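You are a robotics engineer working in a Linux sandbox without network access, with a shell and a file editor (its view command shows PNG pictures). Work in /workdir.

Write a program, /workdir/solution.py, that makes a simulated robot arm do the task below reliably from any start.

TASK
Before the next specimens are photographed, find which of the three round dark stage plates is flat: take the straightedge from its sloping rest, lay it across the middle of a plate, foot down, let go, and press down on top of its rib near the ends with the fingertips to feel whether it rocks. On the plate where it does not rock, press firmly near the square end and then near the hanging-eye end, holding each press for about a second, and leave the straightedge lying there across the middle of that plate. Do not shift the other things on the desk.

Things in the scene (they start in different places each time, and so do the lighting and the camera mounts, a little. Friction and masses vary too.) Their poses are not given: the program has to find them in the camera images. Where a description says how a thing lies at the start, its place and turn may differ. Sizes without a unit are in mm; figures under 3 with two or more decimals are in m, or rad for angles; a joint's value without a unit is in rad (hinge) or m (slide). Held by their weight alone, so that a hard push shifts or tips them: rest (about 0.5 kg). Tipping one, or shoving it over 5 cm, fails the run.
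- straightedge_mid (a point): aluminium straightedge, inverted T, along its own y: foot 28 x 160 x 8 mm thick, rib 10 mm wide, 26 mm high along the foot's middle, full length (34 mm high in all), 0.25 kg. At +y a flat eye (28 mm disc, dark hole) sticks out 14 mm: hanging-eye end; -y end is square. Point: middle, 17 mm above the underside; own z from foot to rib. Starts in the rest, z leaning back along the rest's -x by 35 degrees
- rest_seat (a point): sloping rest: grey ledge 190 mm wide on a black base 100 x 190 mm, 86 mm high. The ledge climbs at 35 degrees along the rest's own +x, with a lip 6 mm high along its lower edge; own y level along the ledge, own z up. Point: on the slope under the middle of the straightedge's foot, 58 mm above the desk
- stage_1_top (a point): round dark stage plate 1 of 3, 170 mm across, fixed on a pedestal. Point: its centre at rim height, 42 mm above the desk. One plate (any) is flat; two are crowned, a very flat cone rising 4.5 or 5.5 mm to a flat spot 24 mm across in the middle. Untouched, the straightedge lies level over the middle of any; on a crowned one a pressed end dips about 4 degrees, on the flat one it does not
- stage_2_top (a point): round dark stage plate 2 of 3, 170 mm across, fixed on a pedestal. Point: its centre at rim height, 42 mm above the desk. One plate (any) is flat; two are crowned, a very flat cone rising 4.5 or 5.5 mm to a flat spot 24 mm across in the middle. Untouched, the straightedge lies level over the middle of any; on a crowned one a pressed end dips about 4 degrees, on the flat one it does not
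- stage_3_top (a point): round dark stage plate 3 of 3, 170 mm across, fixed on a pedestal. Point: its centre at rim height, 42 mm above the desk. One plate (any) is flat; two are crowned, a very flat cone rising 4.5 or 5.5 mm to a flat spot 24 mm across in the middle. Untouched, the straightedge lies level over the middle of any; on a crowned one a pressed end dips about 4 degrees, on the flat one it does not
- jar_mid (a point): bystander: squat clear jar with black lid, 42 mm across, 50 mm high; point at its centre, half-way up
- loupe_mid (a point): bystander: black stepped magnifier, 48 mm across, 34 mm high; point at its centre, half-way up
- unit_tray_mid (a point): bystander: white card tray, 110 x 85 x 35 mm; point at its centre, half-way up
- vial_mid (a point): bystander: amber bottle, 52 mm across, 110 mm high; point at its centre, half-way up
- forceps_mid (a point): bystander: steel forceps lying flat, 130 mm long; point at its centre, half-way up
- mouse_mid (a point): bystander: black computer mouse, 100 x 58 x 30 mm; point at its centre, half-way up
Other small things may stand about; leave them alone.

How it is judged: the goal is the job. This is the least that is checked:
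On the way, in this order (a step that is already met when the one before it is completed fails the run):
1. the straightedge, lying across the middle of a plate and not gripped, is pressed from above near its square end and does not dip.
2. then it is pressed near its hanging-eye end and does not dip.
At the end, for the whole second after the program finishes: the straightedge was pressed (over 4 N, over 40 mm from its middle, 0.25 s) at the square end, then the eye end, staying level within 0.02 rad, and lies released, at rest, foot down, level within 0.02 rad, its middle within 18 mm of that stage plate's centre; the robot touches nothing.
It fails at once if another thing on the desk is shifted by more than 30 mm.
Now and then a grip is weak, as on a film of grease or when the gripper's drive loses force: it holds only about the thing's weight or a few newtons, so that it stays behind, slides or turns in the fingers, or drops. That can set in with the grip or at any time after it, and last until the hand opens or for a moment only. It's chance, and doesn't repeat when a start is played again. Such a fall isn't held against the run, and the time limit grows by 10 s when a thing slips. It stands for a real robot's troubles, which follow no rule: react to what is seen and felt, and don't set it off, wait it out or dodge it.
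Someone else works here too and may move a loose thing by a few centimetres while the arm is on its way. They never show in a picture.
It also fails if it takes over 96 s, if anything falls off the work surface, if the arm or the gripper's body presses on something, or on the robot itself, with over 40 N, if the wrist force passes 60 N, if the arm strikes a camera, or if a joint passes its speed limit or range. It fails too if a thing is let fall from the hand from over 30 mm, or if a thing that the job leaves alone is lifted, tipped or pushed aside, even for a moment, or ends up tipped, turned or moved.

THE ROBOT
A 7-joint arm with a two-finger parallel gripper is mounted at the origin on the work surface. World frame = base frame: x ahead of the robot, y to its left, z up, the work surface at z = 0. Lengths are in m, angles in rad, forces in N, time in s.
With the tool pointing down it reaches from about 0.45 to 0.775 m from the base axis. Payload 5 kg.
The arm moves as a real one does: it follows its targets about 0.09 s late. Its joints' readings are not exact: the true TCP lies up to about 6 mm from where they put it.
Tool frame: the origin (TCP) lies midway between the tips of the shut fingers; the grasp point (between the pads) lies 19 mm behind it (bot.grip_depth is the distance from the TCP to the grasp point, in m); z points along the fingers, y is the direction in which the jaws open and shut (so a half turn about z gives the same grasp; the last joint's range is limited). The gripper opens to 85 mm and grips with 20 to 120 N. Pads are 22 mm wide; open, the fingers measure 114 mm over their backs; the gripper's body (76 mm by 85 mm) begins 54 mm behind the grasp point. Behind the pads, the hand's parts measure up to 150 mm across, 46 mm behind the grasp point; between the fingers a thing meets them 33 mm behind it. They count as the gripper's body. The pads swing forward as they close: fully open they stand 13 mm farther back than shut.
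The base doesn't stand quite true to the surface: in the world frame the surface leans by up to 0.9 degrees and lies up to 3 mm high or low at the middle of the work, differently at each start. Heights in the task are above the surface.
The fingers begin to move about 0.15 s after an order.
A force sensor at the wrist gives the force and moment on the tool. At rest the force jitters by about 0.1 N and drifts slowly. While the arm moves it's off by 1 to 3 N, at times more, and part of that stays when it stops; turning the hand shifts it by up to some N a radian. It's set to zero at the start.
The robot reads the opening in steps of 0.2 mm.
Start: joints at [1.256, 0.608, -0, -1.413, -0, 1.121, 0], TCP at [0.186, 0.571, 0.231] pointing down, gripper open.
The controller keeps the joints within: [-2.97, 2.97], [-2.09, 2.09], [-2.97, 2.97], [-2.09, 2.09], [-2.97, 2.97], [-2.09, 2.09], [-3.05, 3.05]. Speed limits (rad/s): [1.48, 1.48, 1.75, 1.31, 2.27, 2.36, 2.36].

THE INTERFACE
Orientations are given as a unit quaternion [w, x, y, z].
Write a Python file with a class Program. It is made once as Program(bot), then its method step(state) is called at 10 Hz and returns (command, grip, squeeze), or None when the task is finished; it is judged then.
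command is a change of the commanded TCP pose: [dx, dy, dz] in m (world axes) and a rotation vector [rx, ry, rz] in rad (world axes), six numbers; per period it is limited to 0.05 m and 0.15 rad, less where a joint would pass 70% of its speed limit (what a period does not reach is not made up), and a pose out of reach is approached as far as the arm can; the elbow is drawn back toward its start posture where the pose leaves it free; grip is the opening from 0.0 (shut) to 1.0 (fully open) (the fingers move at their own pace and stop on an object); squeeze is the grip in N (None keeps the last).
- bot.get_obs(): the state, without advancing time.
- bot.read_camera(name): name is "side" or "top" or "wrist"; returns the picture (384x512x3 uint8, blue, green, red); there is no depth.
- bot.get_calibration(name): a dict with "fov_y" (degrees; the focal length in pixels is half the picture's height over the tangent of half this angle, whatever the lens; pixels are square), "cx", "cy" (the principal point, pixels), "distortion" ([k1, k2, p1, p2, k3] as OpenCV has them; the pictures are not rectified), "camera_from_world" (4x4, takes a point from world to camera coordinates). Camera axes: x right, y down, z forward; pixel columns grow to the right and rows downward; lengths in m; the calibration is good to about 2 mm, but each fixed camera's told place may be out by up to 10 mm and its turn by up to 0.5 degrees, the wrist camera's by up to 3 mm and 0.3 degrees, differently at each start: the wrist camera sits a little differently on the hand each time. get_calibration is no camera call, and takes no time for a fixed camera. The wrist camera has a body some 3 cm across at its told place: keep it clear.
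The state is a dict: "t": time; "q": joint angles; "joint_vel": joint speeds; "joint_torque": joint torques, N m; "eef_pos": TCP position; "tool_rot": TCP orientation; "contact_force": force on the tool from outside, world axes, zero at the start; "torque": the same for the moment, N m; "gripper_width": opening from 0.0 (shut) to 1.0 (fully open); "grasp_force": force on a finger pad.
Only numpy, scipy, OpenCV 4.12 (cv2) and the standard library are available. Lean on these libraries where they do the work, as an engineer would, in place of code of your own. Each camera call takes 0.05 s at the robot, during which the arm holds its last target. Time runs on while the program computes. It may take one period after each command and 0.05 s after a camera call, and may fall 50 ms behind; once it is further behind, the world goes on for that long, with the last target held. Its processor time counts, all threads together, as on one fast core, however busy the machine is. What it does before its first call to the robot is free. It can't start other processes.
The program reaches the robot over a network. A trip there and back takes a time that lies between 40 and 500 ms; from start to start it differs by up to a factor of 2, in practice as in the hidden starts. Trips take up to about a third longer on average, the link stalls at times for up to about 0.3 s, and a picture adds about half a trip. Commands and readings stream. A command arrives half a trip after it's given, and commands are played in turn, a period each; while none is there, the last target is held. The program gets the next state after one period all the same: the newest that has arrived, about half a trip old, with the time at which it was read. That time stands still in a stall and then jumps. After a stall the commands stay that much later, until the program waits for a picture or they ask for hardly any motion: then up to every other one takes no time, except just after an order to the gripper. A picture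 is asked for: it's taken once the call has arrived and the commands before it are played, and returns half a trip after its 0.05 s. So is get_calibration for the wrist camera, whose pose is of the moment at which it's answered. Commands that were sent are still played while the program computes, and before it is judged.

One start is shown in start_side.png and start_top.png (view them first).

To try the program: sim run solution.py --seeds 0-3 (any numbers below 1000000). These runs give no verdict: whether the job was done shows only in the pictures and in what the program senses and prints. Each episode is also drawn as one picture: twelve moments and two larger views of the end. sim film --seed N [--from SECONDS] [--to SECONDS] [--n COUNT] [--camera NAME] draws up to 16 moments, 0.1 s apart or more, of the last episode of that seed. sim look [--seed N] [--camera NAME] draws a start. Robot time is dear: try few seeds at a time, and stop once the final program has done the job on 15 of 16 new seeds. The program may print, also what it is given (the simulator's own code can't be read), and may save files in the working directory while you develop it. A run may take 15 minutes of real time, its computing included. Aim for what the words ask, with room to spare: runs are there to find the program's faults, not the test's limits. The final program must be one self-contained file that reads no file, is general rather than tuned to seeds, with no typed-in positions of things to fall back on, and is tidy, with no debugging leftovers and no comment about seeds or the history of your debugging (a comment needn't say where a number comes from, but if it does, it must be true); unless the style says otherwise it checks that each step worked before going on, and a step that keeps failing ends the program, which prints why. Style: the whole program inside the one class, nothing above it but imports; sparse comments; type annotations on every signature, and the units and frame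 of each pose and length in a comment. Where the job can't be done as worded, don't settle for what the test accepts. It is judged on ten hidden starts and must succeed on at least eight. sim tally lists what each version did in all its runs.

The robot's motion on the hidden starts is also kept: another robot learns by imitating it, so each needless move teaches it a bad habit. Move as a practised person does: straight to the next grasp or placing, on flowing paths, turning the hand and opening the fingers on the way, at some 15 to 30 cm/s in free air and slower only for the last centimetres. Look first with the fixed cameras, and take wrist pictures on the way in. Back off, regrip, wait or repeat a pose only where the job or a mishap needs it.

View /workdir/start_side.png

View /workdir/start_top.png

```bash
cd /workdir; ls -la; sim --help; sim run --help; sim look --help; sim film --help; nproc; python3 -c "import cv2,scipy,numpy;print(cv2.__version__,scipy.__version__,numpy.__version__)"
```

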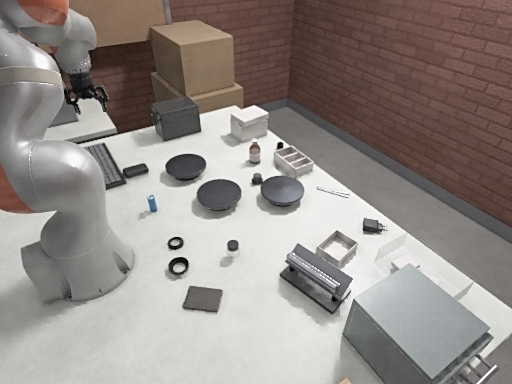

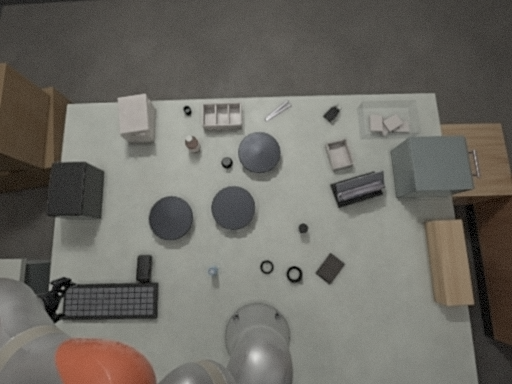

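```text
total 536
drwxr-xr-x  3 agent agent   4096 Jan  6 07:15 .
drwxr-xr-x 23 root  root    4096 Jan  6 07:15 ..
drwxr-xr-x  2 agent agent   4096 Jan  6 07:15 pics
-rw-r--r--  1 agent agent 265736 Jan  1  1970 start_side.png
-rw-r--r--  1 agent agent 267996 Jan  1  1970 start_top.png
usage: sim [-h] {run,look,film,tally} ...

positional arguments:
  {run,look,film,tally}

options:
  -h, --help            show this help message and exit
usage: sim run [-h] [--seeds SEEDS] [--film] program

positional arguments:
  program

options:
  -h, --help     show this help message and exit
  --seeds SEEDS
  --film
usage: sim look [-h] [--seed SEED] [--camera CAMERA]

options:
  -h, --help       show this help message and exit
  --seed SEED
  --camera CAMERA
usage: sim film [-h] [--seed SEED] [--from START] [--to STOP] [--n N]
                [--camera CAMERA]

options:
  -h, --help       show this help message and exit
  --seed SEED
  --from START
  --to STOP
  --n N
  --camera CAMERA
4
4.12.0 1.16.1 2.3.5
```

```bash
cd /workdir; mkdir -p dev data; cat > dev/cap.py <<'E'
import numpy as np, cv2, pickle, time, os
class Program:
    def __init__(s, bot):
        s.bot=bot
        d={'obs':bot.get_obs(),'gd':bot.grip_depth}
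        for n in ('top','side','wrist'):
            d[n]=bot.read_camera(n); d[n+'_c']=bot.get_calibration(n)
            print(n,bot.get_obs()['t'])
        k=len([f for f in os.listdir('/workdir/data') if f.startswith('s')])
        pickle.dump(d,open('/workdir/data/s%d_%d.pkl'%(k,os.getpid()),'wb'))
        print(k,{a:b for a,b in d.items() if a not in('top','side','wrist')})
    def step(s,st): return None
E
time sim run dev/cap.py --seeds 0; ls data pics; sim tally
```

```text
seed 0: ran (1.74 s)
  peaks (forces smoothed over 0.04 s; joint_speed as a share of its limit): {'wrist_N': 0.03, 'joint_speed': 0.0}
  printed:
    top 0.1083
    side 0.2333
    wrist 0.4167
    0 {'obs': {'t': 0.0, 'q': array([ 1.25599851e+00,  6.07799331e-01,  2.78122438e-06, -1.41319905e+00,
           -3.41413244e-08,  1.12059655e+00,  2.75102725e-06]), 'joint_vel': array([-0.0032892 , -0.00150043, -0.00271072, -0.00058339,  0.00159707,
            0.0032515 ,  0.00047526]), 'joint_torque': array([-1.86536288e-01, -5.87814829e+01, -5.94856079e-01,  2.37341189e+01,
           -6.48496083e-01,  2.54777682e-02,  6.28256956e-03]), 'eef_pos': array([0.1857697 , 0.57050558, 0.23132184]), 'tool_rot': array([ 3.73195770e-08,  8.09204752e-01,  5.87526739e-01, -1.37687780e-06]), 'contact_force': array([0., 0., 0.]), 'torque': array([-0.00446669, -0.00288922, -0.00671861]), 'grasp_force': 0.0, 'gripper_width': 1.0009953161592504}, 'gd': 0.0187, 'top_c': {'fov_y': 64.9052169432847, 'cx': 254.4550678874388, 'cy': 185.63439452268943, 'distortion': array([-0.03234187,  0.        ,  0.        ,  0.        ,  0.        ]), 'camera_from_world': array([[ 0.01956348, -0.9997956 , -0.00510181, -0.03849906],
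           [-0.97831467, -0.01809027, -0.2063326 ,  0.57404825],
           [ 0.20619813,  0.00902776, -0.97846861,  1.11366279],
           [ 0.        ,  0.        ,  0.        ,  1.        ]])}, 'side_c': {'fov_y': 59.69942093121683, 'cx': 257.9783760448597, 'cy': 191.23065978050957, 'distortion': array([0.03213406, 0.        , 0.        , 0.        , 0.        ]), 'camera_from_world': array([[ 0.83833869, -0.54478475, -0.01994543, -0.49145506],
           [-0.35052548, -0.51066081, -0.78508434,  0.24052062],
           [ 0.41751662,  0.66515796, -0.61906765,  1.05115635],
           [ 0.        ,  0.        ,  0.        ,  1.        ]])}, 'wrist_c': {'fov_y': 57.54469970752037, 'cx': 250.55087371034128, 'cy': 192.5109978791114, 'distortion': array([-0.05287328,  0.        ,  0.        ,  0.        ,  0.        ]), 'camera_from_world': array([[ 9.50570345e-01, -3.10508992e-01, -4.30809964e-04,
             1.07634647e-02],
           [-2.96447326e-01, -9.07934003e-01,  2.96268172e-01,
             5.34979283e-01],
           [-9.23850786e-02, -2.81496026e-01, -9.55104698e-01,
             5.57555618e-01],
           [ 0.00000000e+00,  0.00000000e+00,  0.00000000e+00,
             1.00000000e+00]])}}
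1 run
data:
s0_882.pkl

pics:
version 1, dev/cap.py: 1 runs, on seeds 0; peak wrist force 0 N, highest fall 0 mm, largest shift of a thing to be left alone 0 mm
The program as it stands hasn't run.

real	0m4.752s
user	0m0.022s
sys	0m0.013s
```

```bash
cd /workdir; sed -i '/print(/d' dev/cap.py; for i in 1 2 3 4 5 6 7 8 9 10 11; do sim run dev/cap.py --seeds $i | head -1; done; cd data; for f in s*_*.pkl; do mv $f ${f%_*}.pkl; done; ls; cd ..; sim look --seed 1; cat > dev/mont.py <<'E'
import pickle,cv2,numpy as np
D=[pickle.load(open(f'data/s{i}.pkl','rb')) for i in range(12)]
for n in('top','side','wrist'):
    cv2.imwrite(f'pics/m_{n}.png',np.vstack([np.hstack([D[r*3+c][n] for c in range(3)]) for r in range(4)]))
for d in D:
    print([ (np.round(np.linalg.inv(d[n+'_c']['camera_from_world'])[:3,3],3).tolist(),round(d[n+'_c']['fov_y'],1)) for n in('top','side','wrist')])
E
python3 dev/mont.py
```

```text
seed 1: ran (1.87 s)
seed 2: ran (1.82 s)
seed 3: ran (1.72 s)
seed 4: ran (1.72 s)
seed 5: ran (1.76 s)
seed 6: ran (1.82 s)
seed 7: ran (1.9 s)
seed 8: ran (1.96 s)
seed 9: ran (1.89 s)
seed 10: ran (1.73 s)
seed 11: ran (1.81 s)
s0.pkl
s1.pkl
s10.pkl
s11.pkl
s2.pkl
s3.pkl
s4.pkl
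s5.pkl
s6.pkl
s7.pkl
s8.pkl
s9.pkl
picture: /workdir/pics/look_1.png
[([0.333, -0.038, 1.208], 64.9), ([0.057, -0.844, 0.83], 59.7), ([0.2, 0.646, 0.374], 57.5)]
[([0.342, -0.005, 1.187], 64.9), ([0.084, -0.839, 0.837], 59.7), ([0.2, 0.646, 0.374], 57.5)]
[([0.325, -0.049, 1.188], 64.9), ([0.058, -0.835, 0.829], 59.7), ([0.2, 0.646, 0.374], 57.5)]
[([0.338, -0.045, 1.216], 64.9), ([0.062, -0.826, 0.815], 59.7), ([0.2, 0.646, 0.374], 57.5)]
[([0.355, -0.032, 1.211], 64.9), ([0.058, -0.828, 0.838], 59.7), ([0.2, 0.646, 0.374], 57.5)]
[([0.333, -0.044, 1.214], 64.9), ([0.062, -0.852, 0.839], 59.7), ([0.2, 0.646, 0.374], 57.5)]
[([0.335, -0.025, 1.189], 64.9), ([0.066, -0.812, 0.829], 59.7), ([0.2, 0.646, 0.374], 57.5)]
[([0.302, -0.043, 1.193], 64.9), ([0.043, -0.851, 0.818], 59.7), ([0.2, 0.646, 0.374], 57.5)]
[([0.335, -0.014, 1.223], 64.9), ([0.085, -0.821, 0.835], 59.7), ([0.2, 0.646, 0.374], 57.5)]
[([0.358, -0.024, 1.204], 64.9), ([0.057, -0.81, 0.839], 59.7), ([0.2, 0.646, 0.374], 57.5)]
[([0.338, -0.044, 1.209], 64.9), ([0.076, -0.815, 0.831], 59.7), ([0.2, 0.646, 0.374], 57.5)]
[([0.331, -0.021, 1.216], 64.9), ([0.07, -0.847, 0.841], 59.7), ([0.2, 0.646, 0.374], 57.5)]
```

View /workdir/pics/m_top.png

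View /workdir/pics/m_side.png

View /workdir/pics/m_wrist.png

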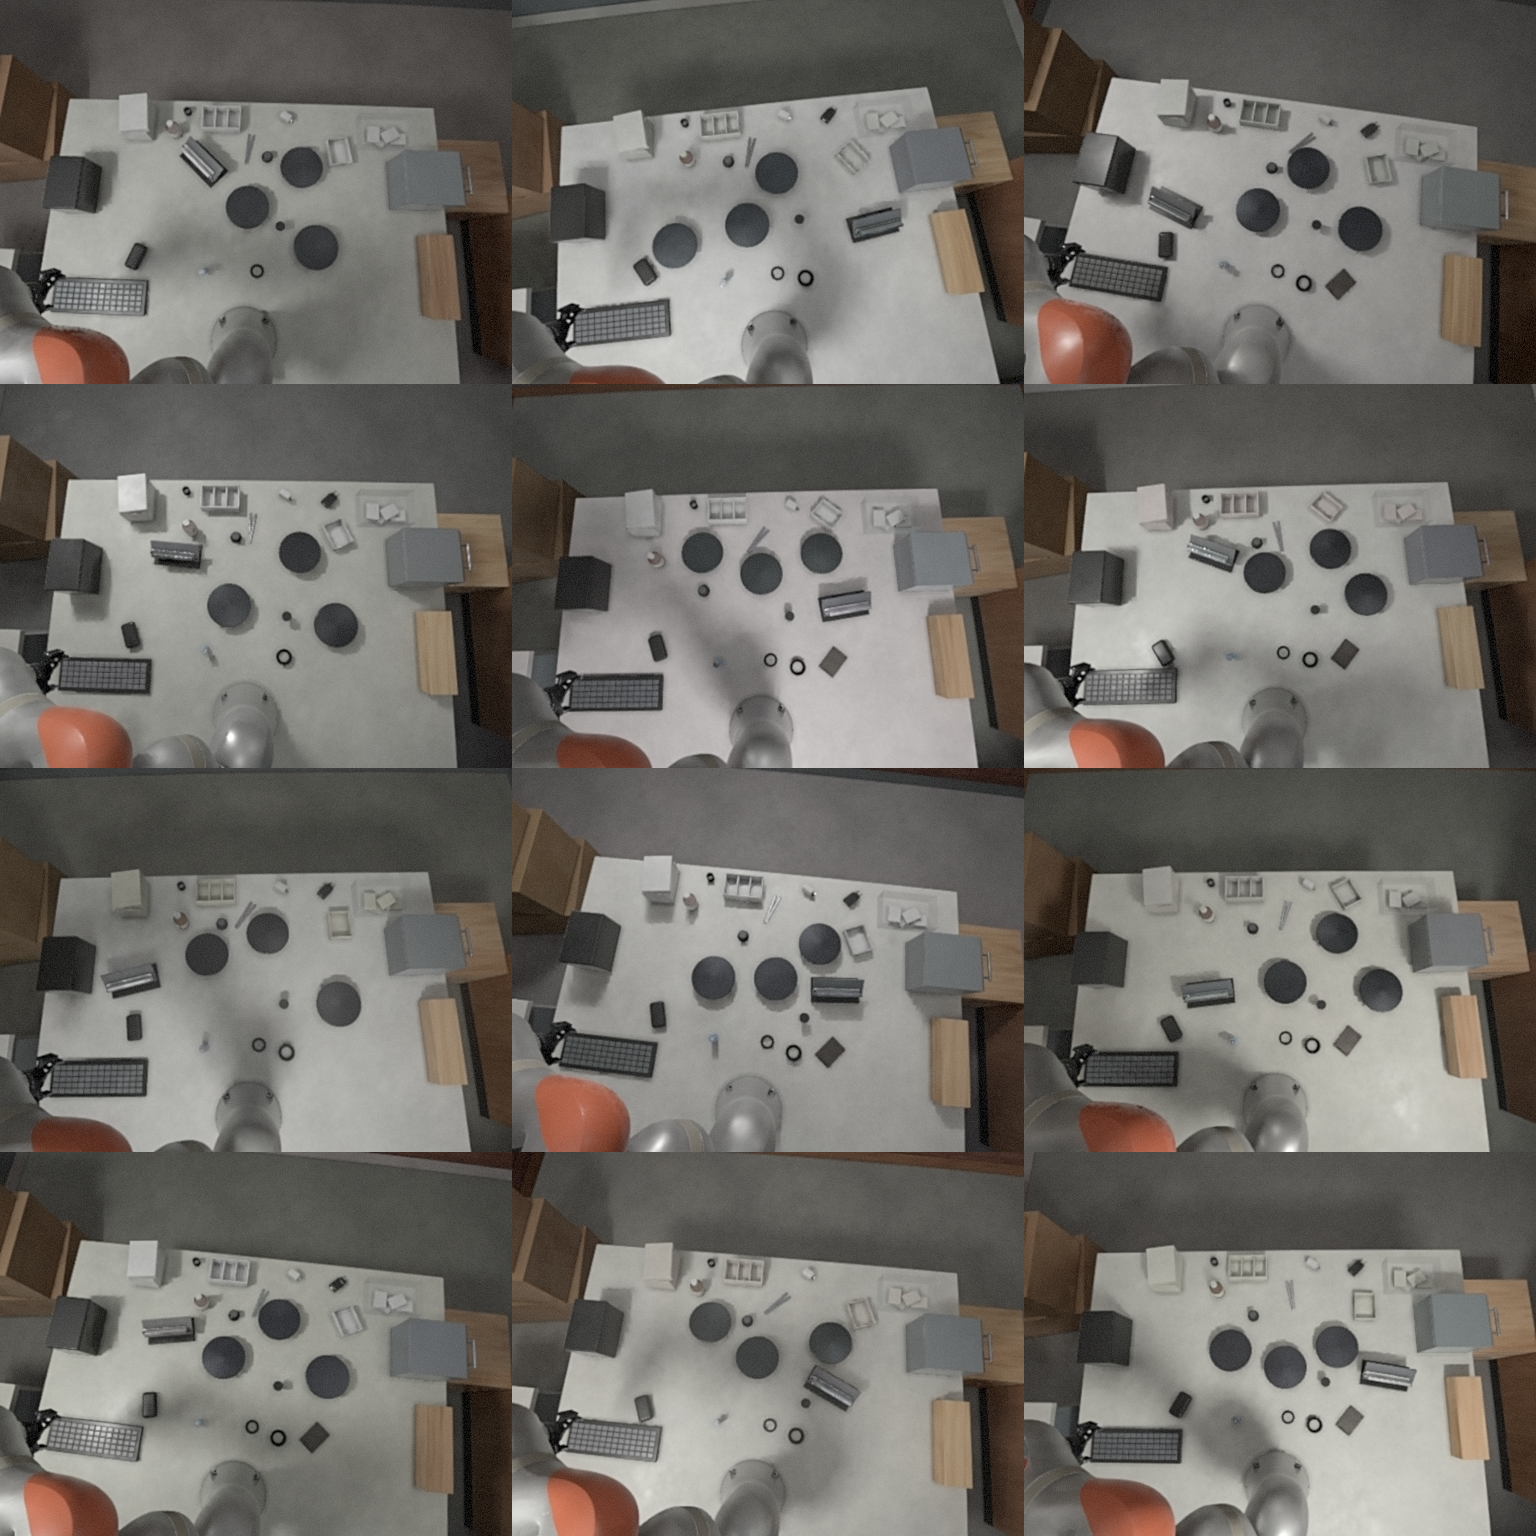

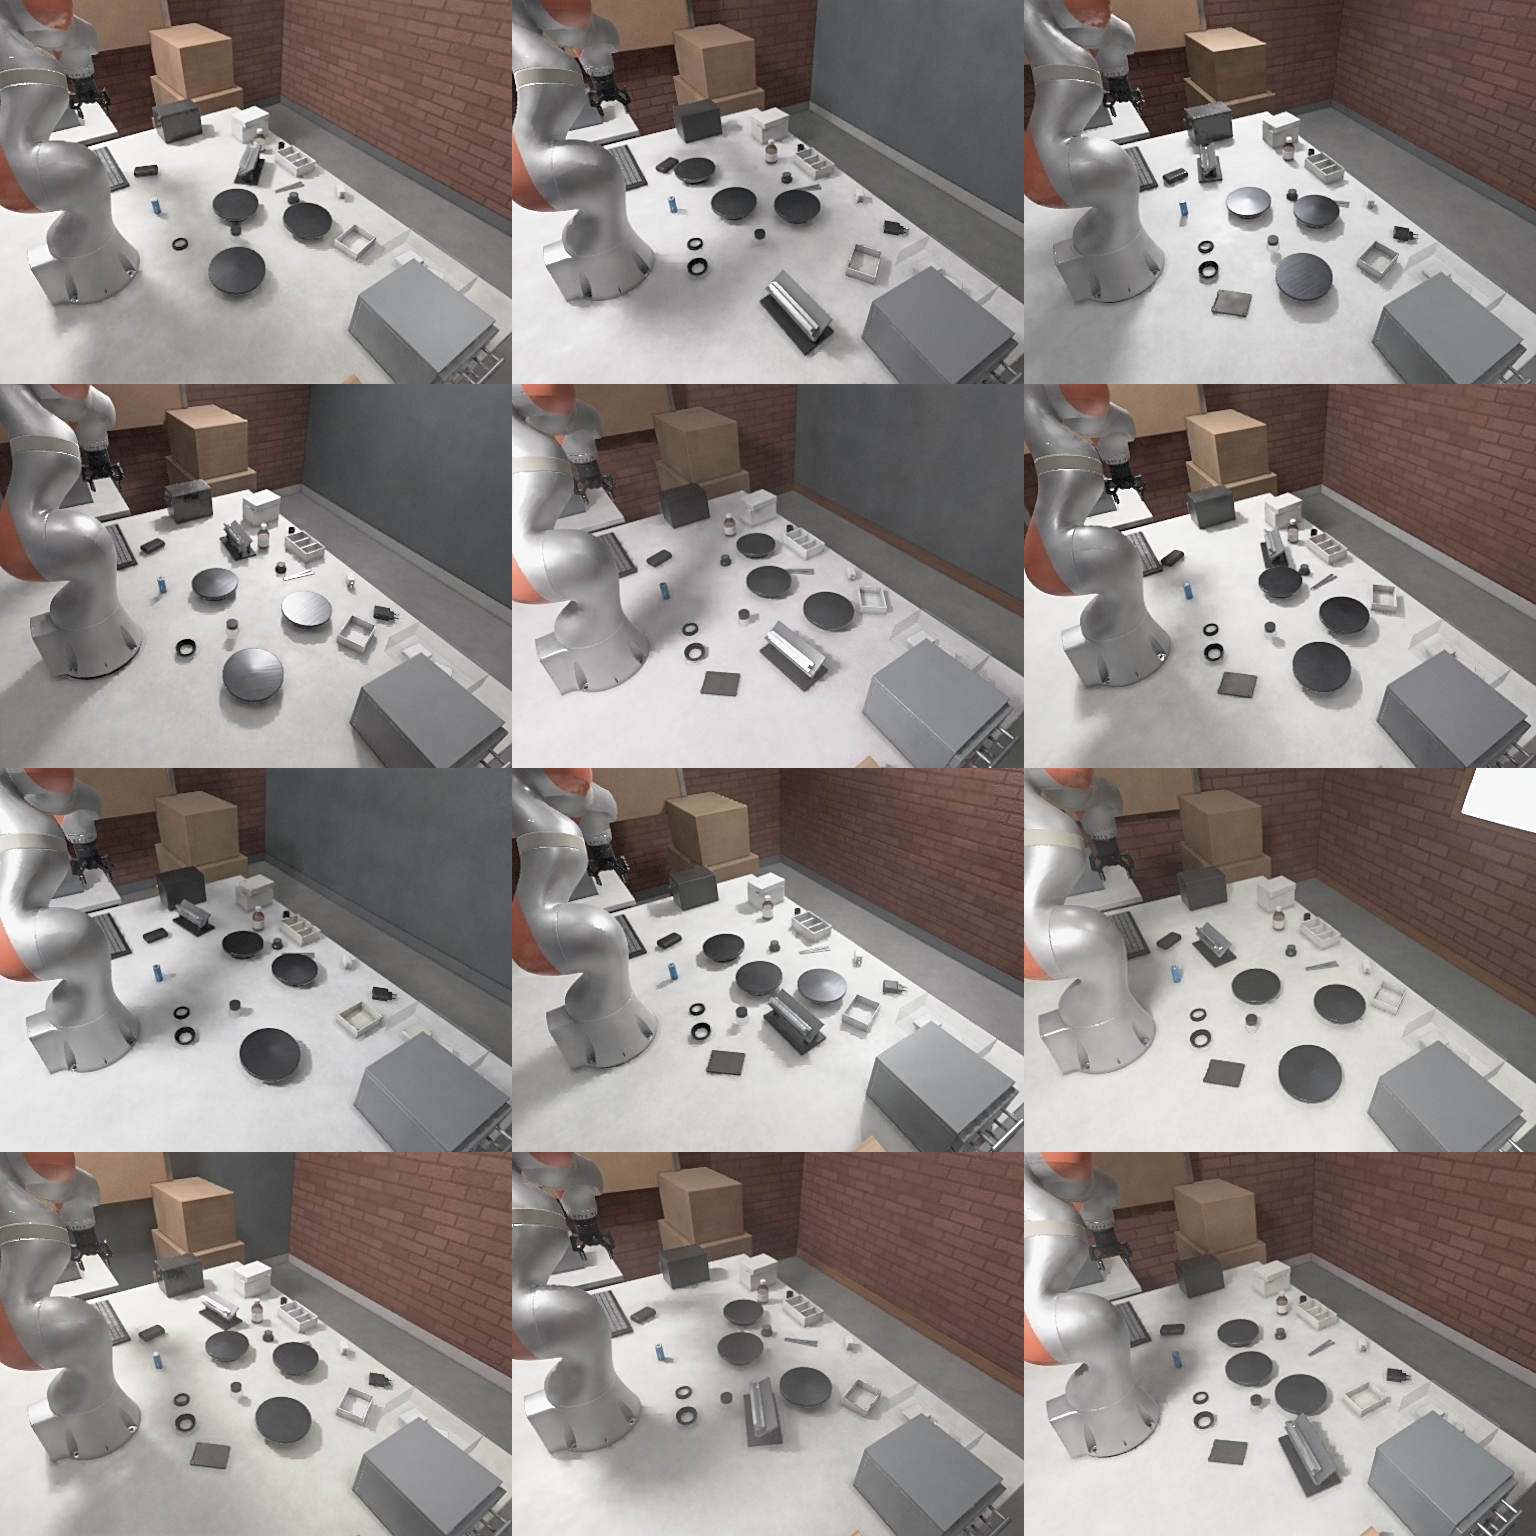

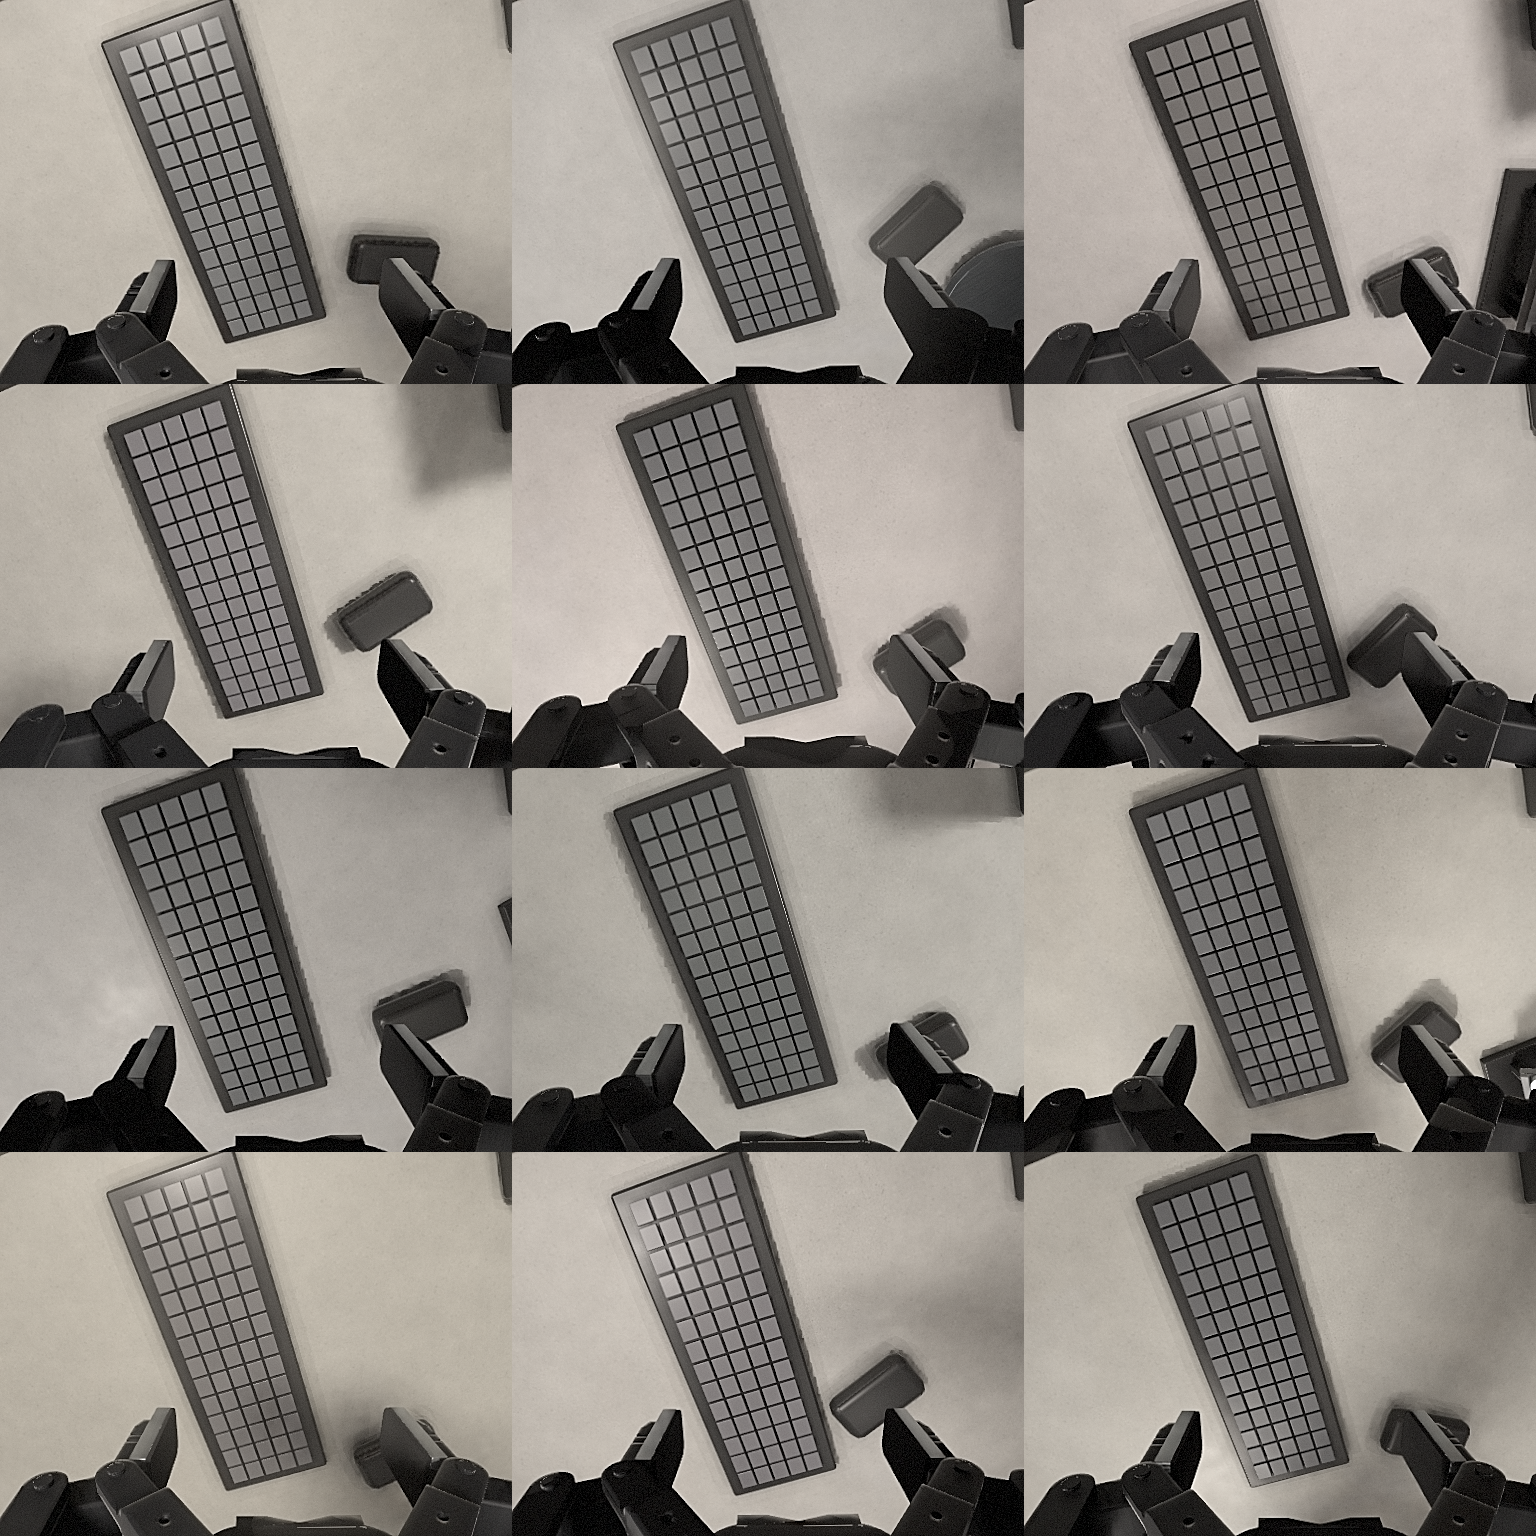

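```bash
cd /workdir; cat > dev/zoom.py <<'E'
import pickle,cv2,numpy as np
D=[pickle.load(open(f'data/s{i}.pkl','rb')) for i in range(12)]
P=[(203,162),(875-512,225),(1175-1024,207),(176,553-384),(845-512,604-384),(1213-1024,553-384),(131,980-768),(837-512,990-768),(1208-1024,992-768),(169,1329-1152),(832-512,1388-1152),(1387-1024,1374-1152)]
T=[];S=[]
def K(c): f=192/np.tan(np.radians(c['fov_y']/2)); return np.array([[f,0,c['cx']],[0,f,c['cy']],[0,0,1]])
for d,p in zip(D,P):
    T.append(cv2.resize(cv2.getRectSubPix(d['top'],(76,76),p),None,fx=5,fy=5,interpolation=cv2.INTER_CUBIC))
    c=d['top_c'];W=np.linalg.inv(c['camera_from_world']);r=W[:3,:3]@np.r_[cv2.undistortPoints(np.float64([[p]]),K(c),c['distortion'])[0,0],1]
    X=W[:3,3]+r*(0.05-W[2,3])/r[2];print(X.round(3),np.hypot(*X[:2]))
    c=d['side_c'];x=c['camera_from_world']@np.r_[X,1];u=(K(c)@x[:3]/x[2])[:2]
    S.append(cv2.resize(cv2.getRectSubPix(d['side'],(95,95),tuple(u)),None,fx=4,fy=4,interpolation=cv2.INTER_CUBIC))
for n,L in(('t',T),('s',S)):cv2.imwrite(f'pics/z{n}.png',np.vstack([np.hstack(L[i*4:i*4+4]) for i in range(3)]))
from scipy.spatial.transform import Rotation as R
d=D[0];o=d['obs'];H=np.eye(4);H[:3,:3]=R.from_quat(o['tool_rot'],scalar_first=True).as_matrix();H[:3,3]=o['eef_pos']
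print(H.round(3));print((np.linalg.inv(H)@np.linalg.inv(d['wrist_c']['camera_from_world'])).round(4))
E
python3 dev/zoom.py
```

View /workdir/pics/zt.png

View /workdir/pics/zs.png

```text
[0.669 0.18  0.05 ] 0.6931216686800113
[ 0.377 -0.418  0.05 ] 0.5626489872114578
[0.434 0.38  0.05 ] 0.5767748172100248
[0.616 0.278 0.05 ] 0.6759133560072775
[ 0.445 -0.333  0.05 ] 0.5558127241150097
[0.647 0.221 0.05 ] 0.6839711776734828
[0.494 0.435 0.05 ] 0.6581568212890392
[ 0.467 -0.29   0.05 ] 0.5493644541480798
[0.426 0.248 0.05 ] 0.4931152306555097
[0.594 0.326 0.05 ] 0.6774791440895586
[ 0.405 -0.263  0.05 ] 0.4827442696371898
[ 0.401 -0.425  0.05 ] 0.5840831450017236
[[ 0.31   0.951 -0.     0.186]
 [ 0.951 -0.31  -0.     0.571]
 [-0.    -0.    -1.     0.231]
 [ 0.     0.     0.     1.   ]]
[[-9.000e-04 -9.551e-01 -2.963e-01  7.620e-02]
 [ 1.000e+00 -8.000e-04 -7.000e-04 -1.000e-02]
 [ 4.000e-04 -2.963e-01  9.551e-01 -1.427e-01]
 [ 0.000e+00  0.000e+00  0.000e+00  1.000e+00]]
```

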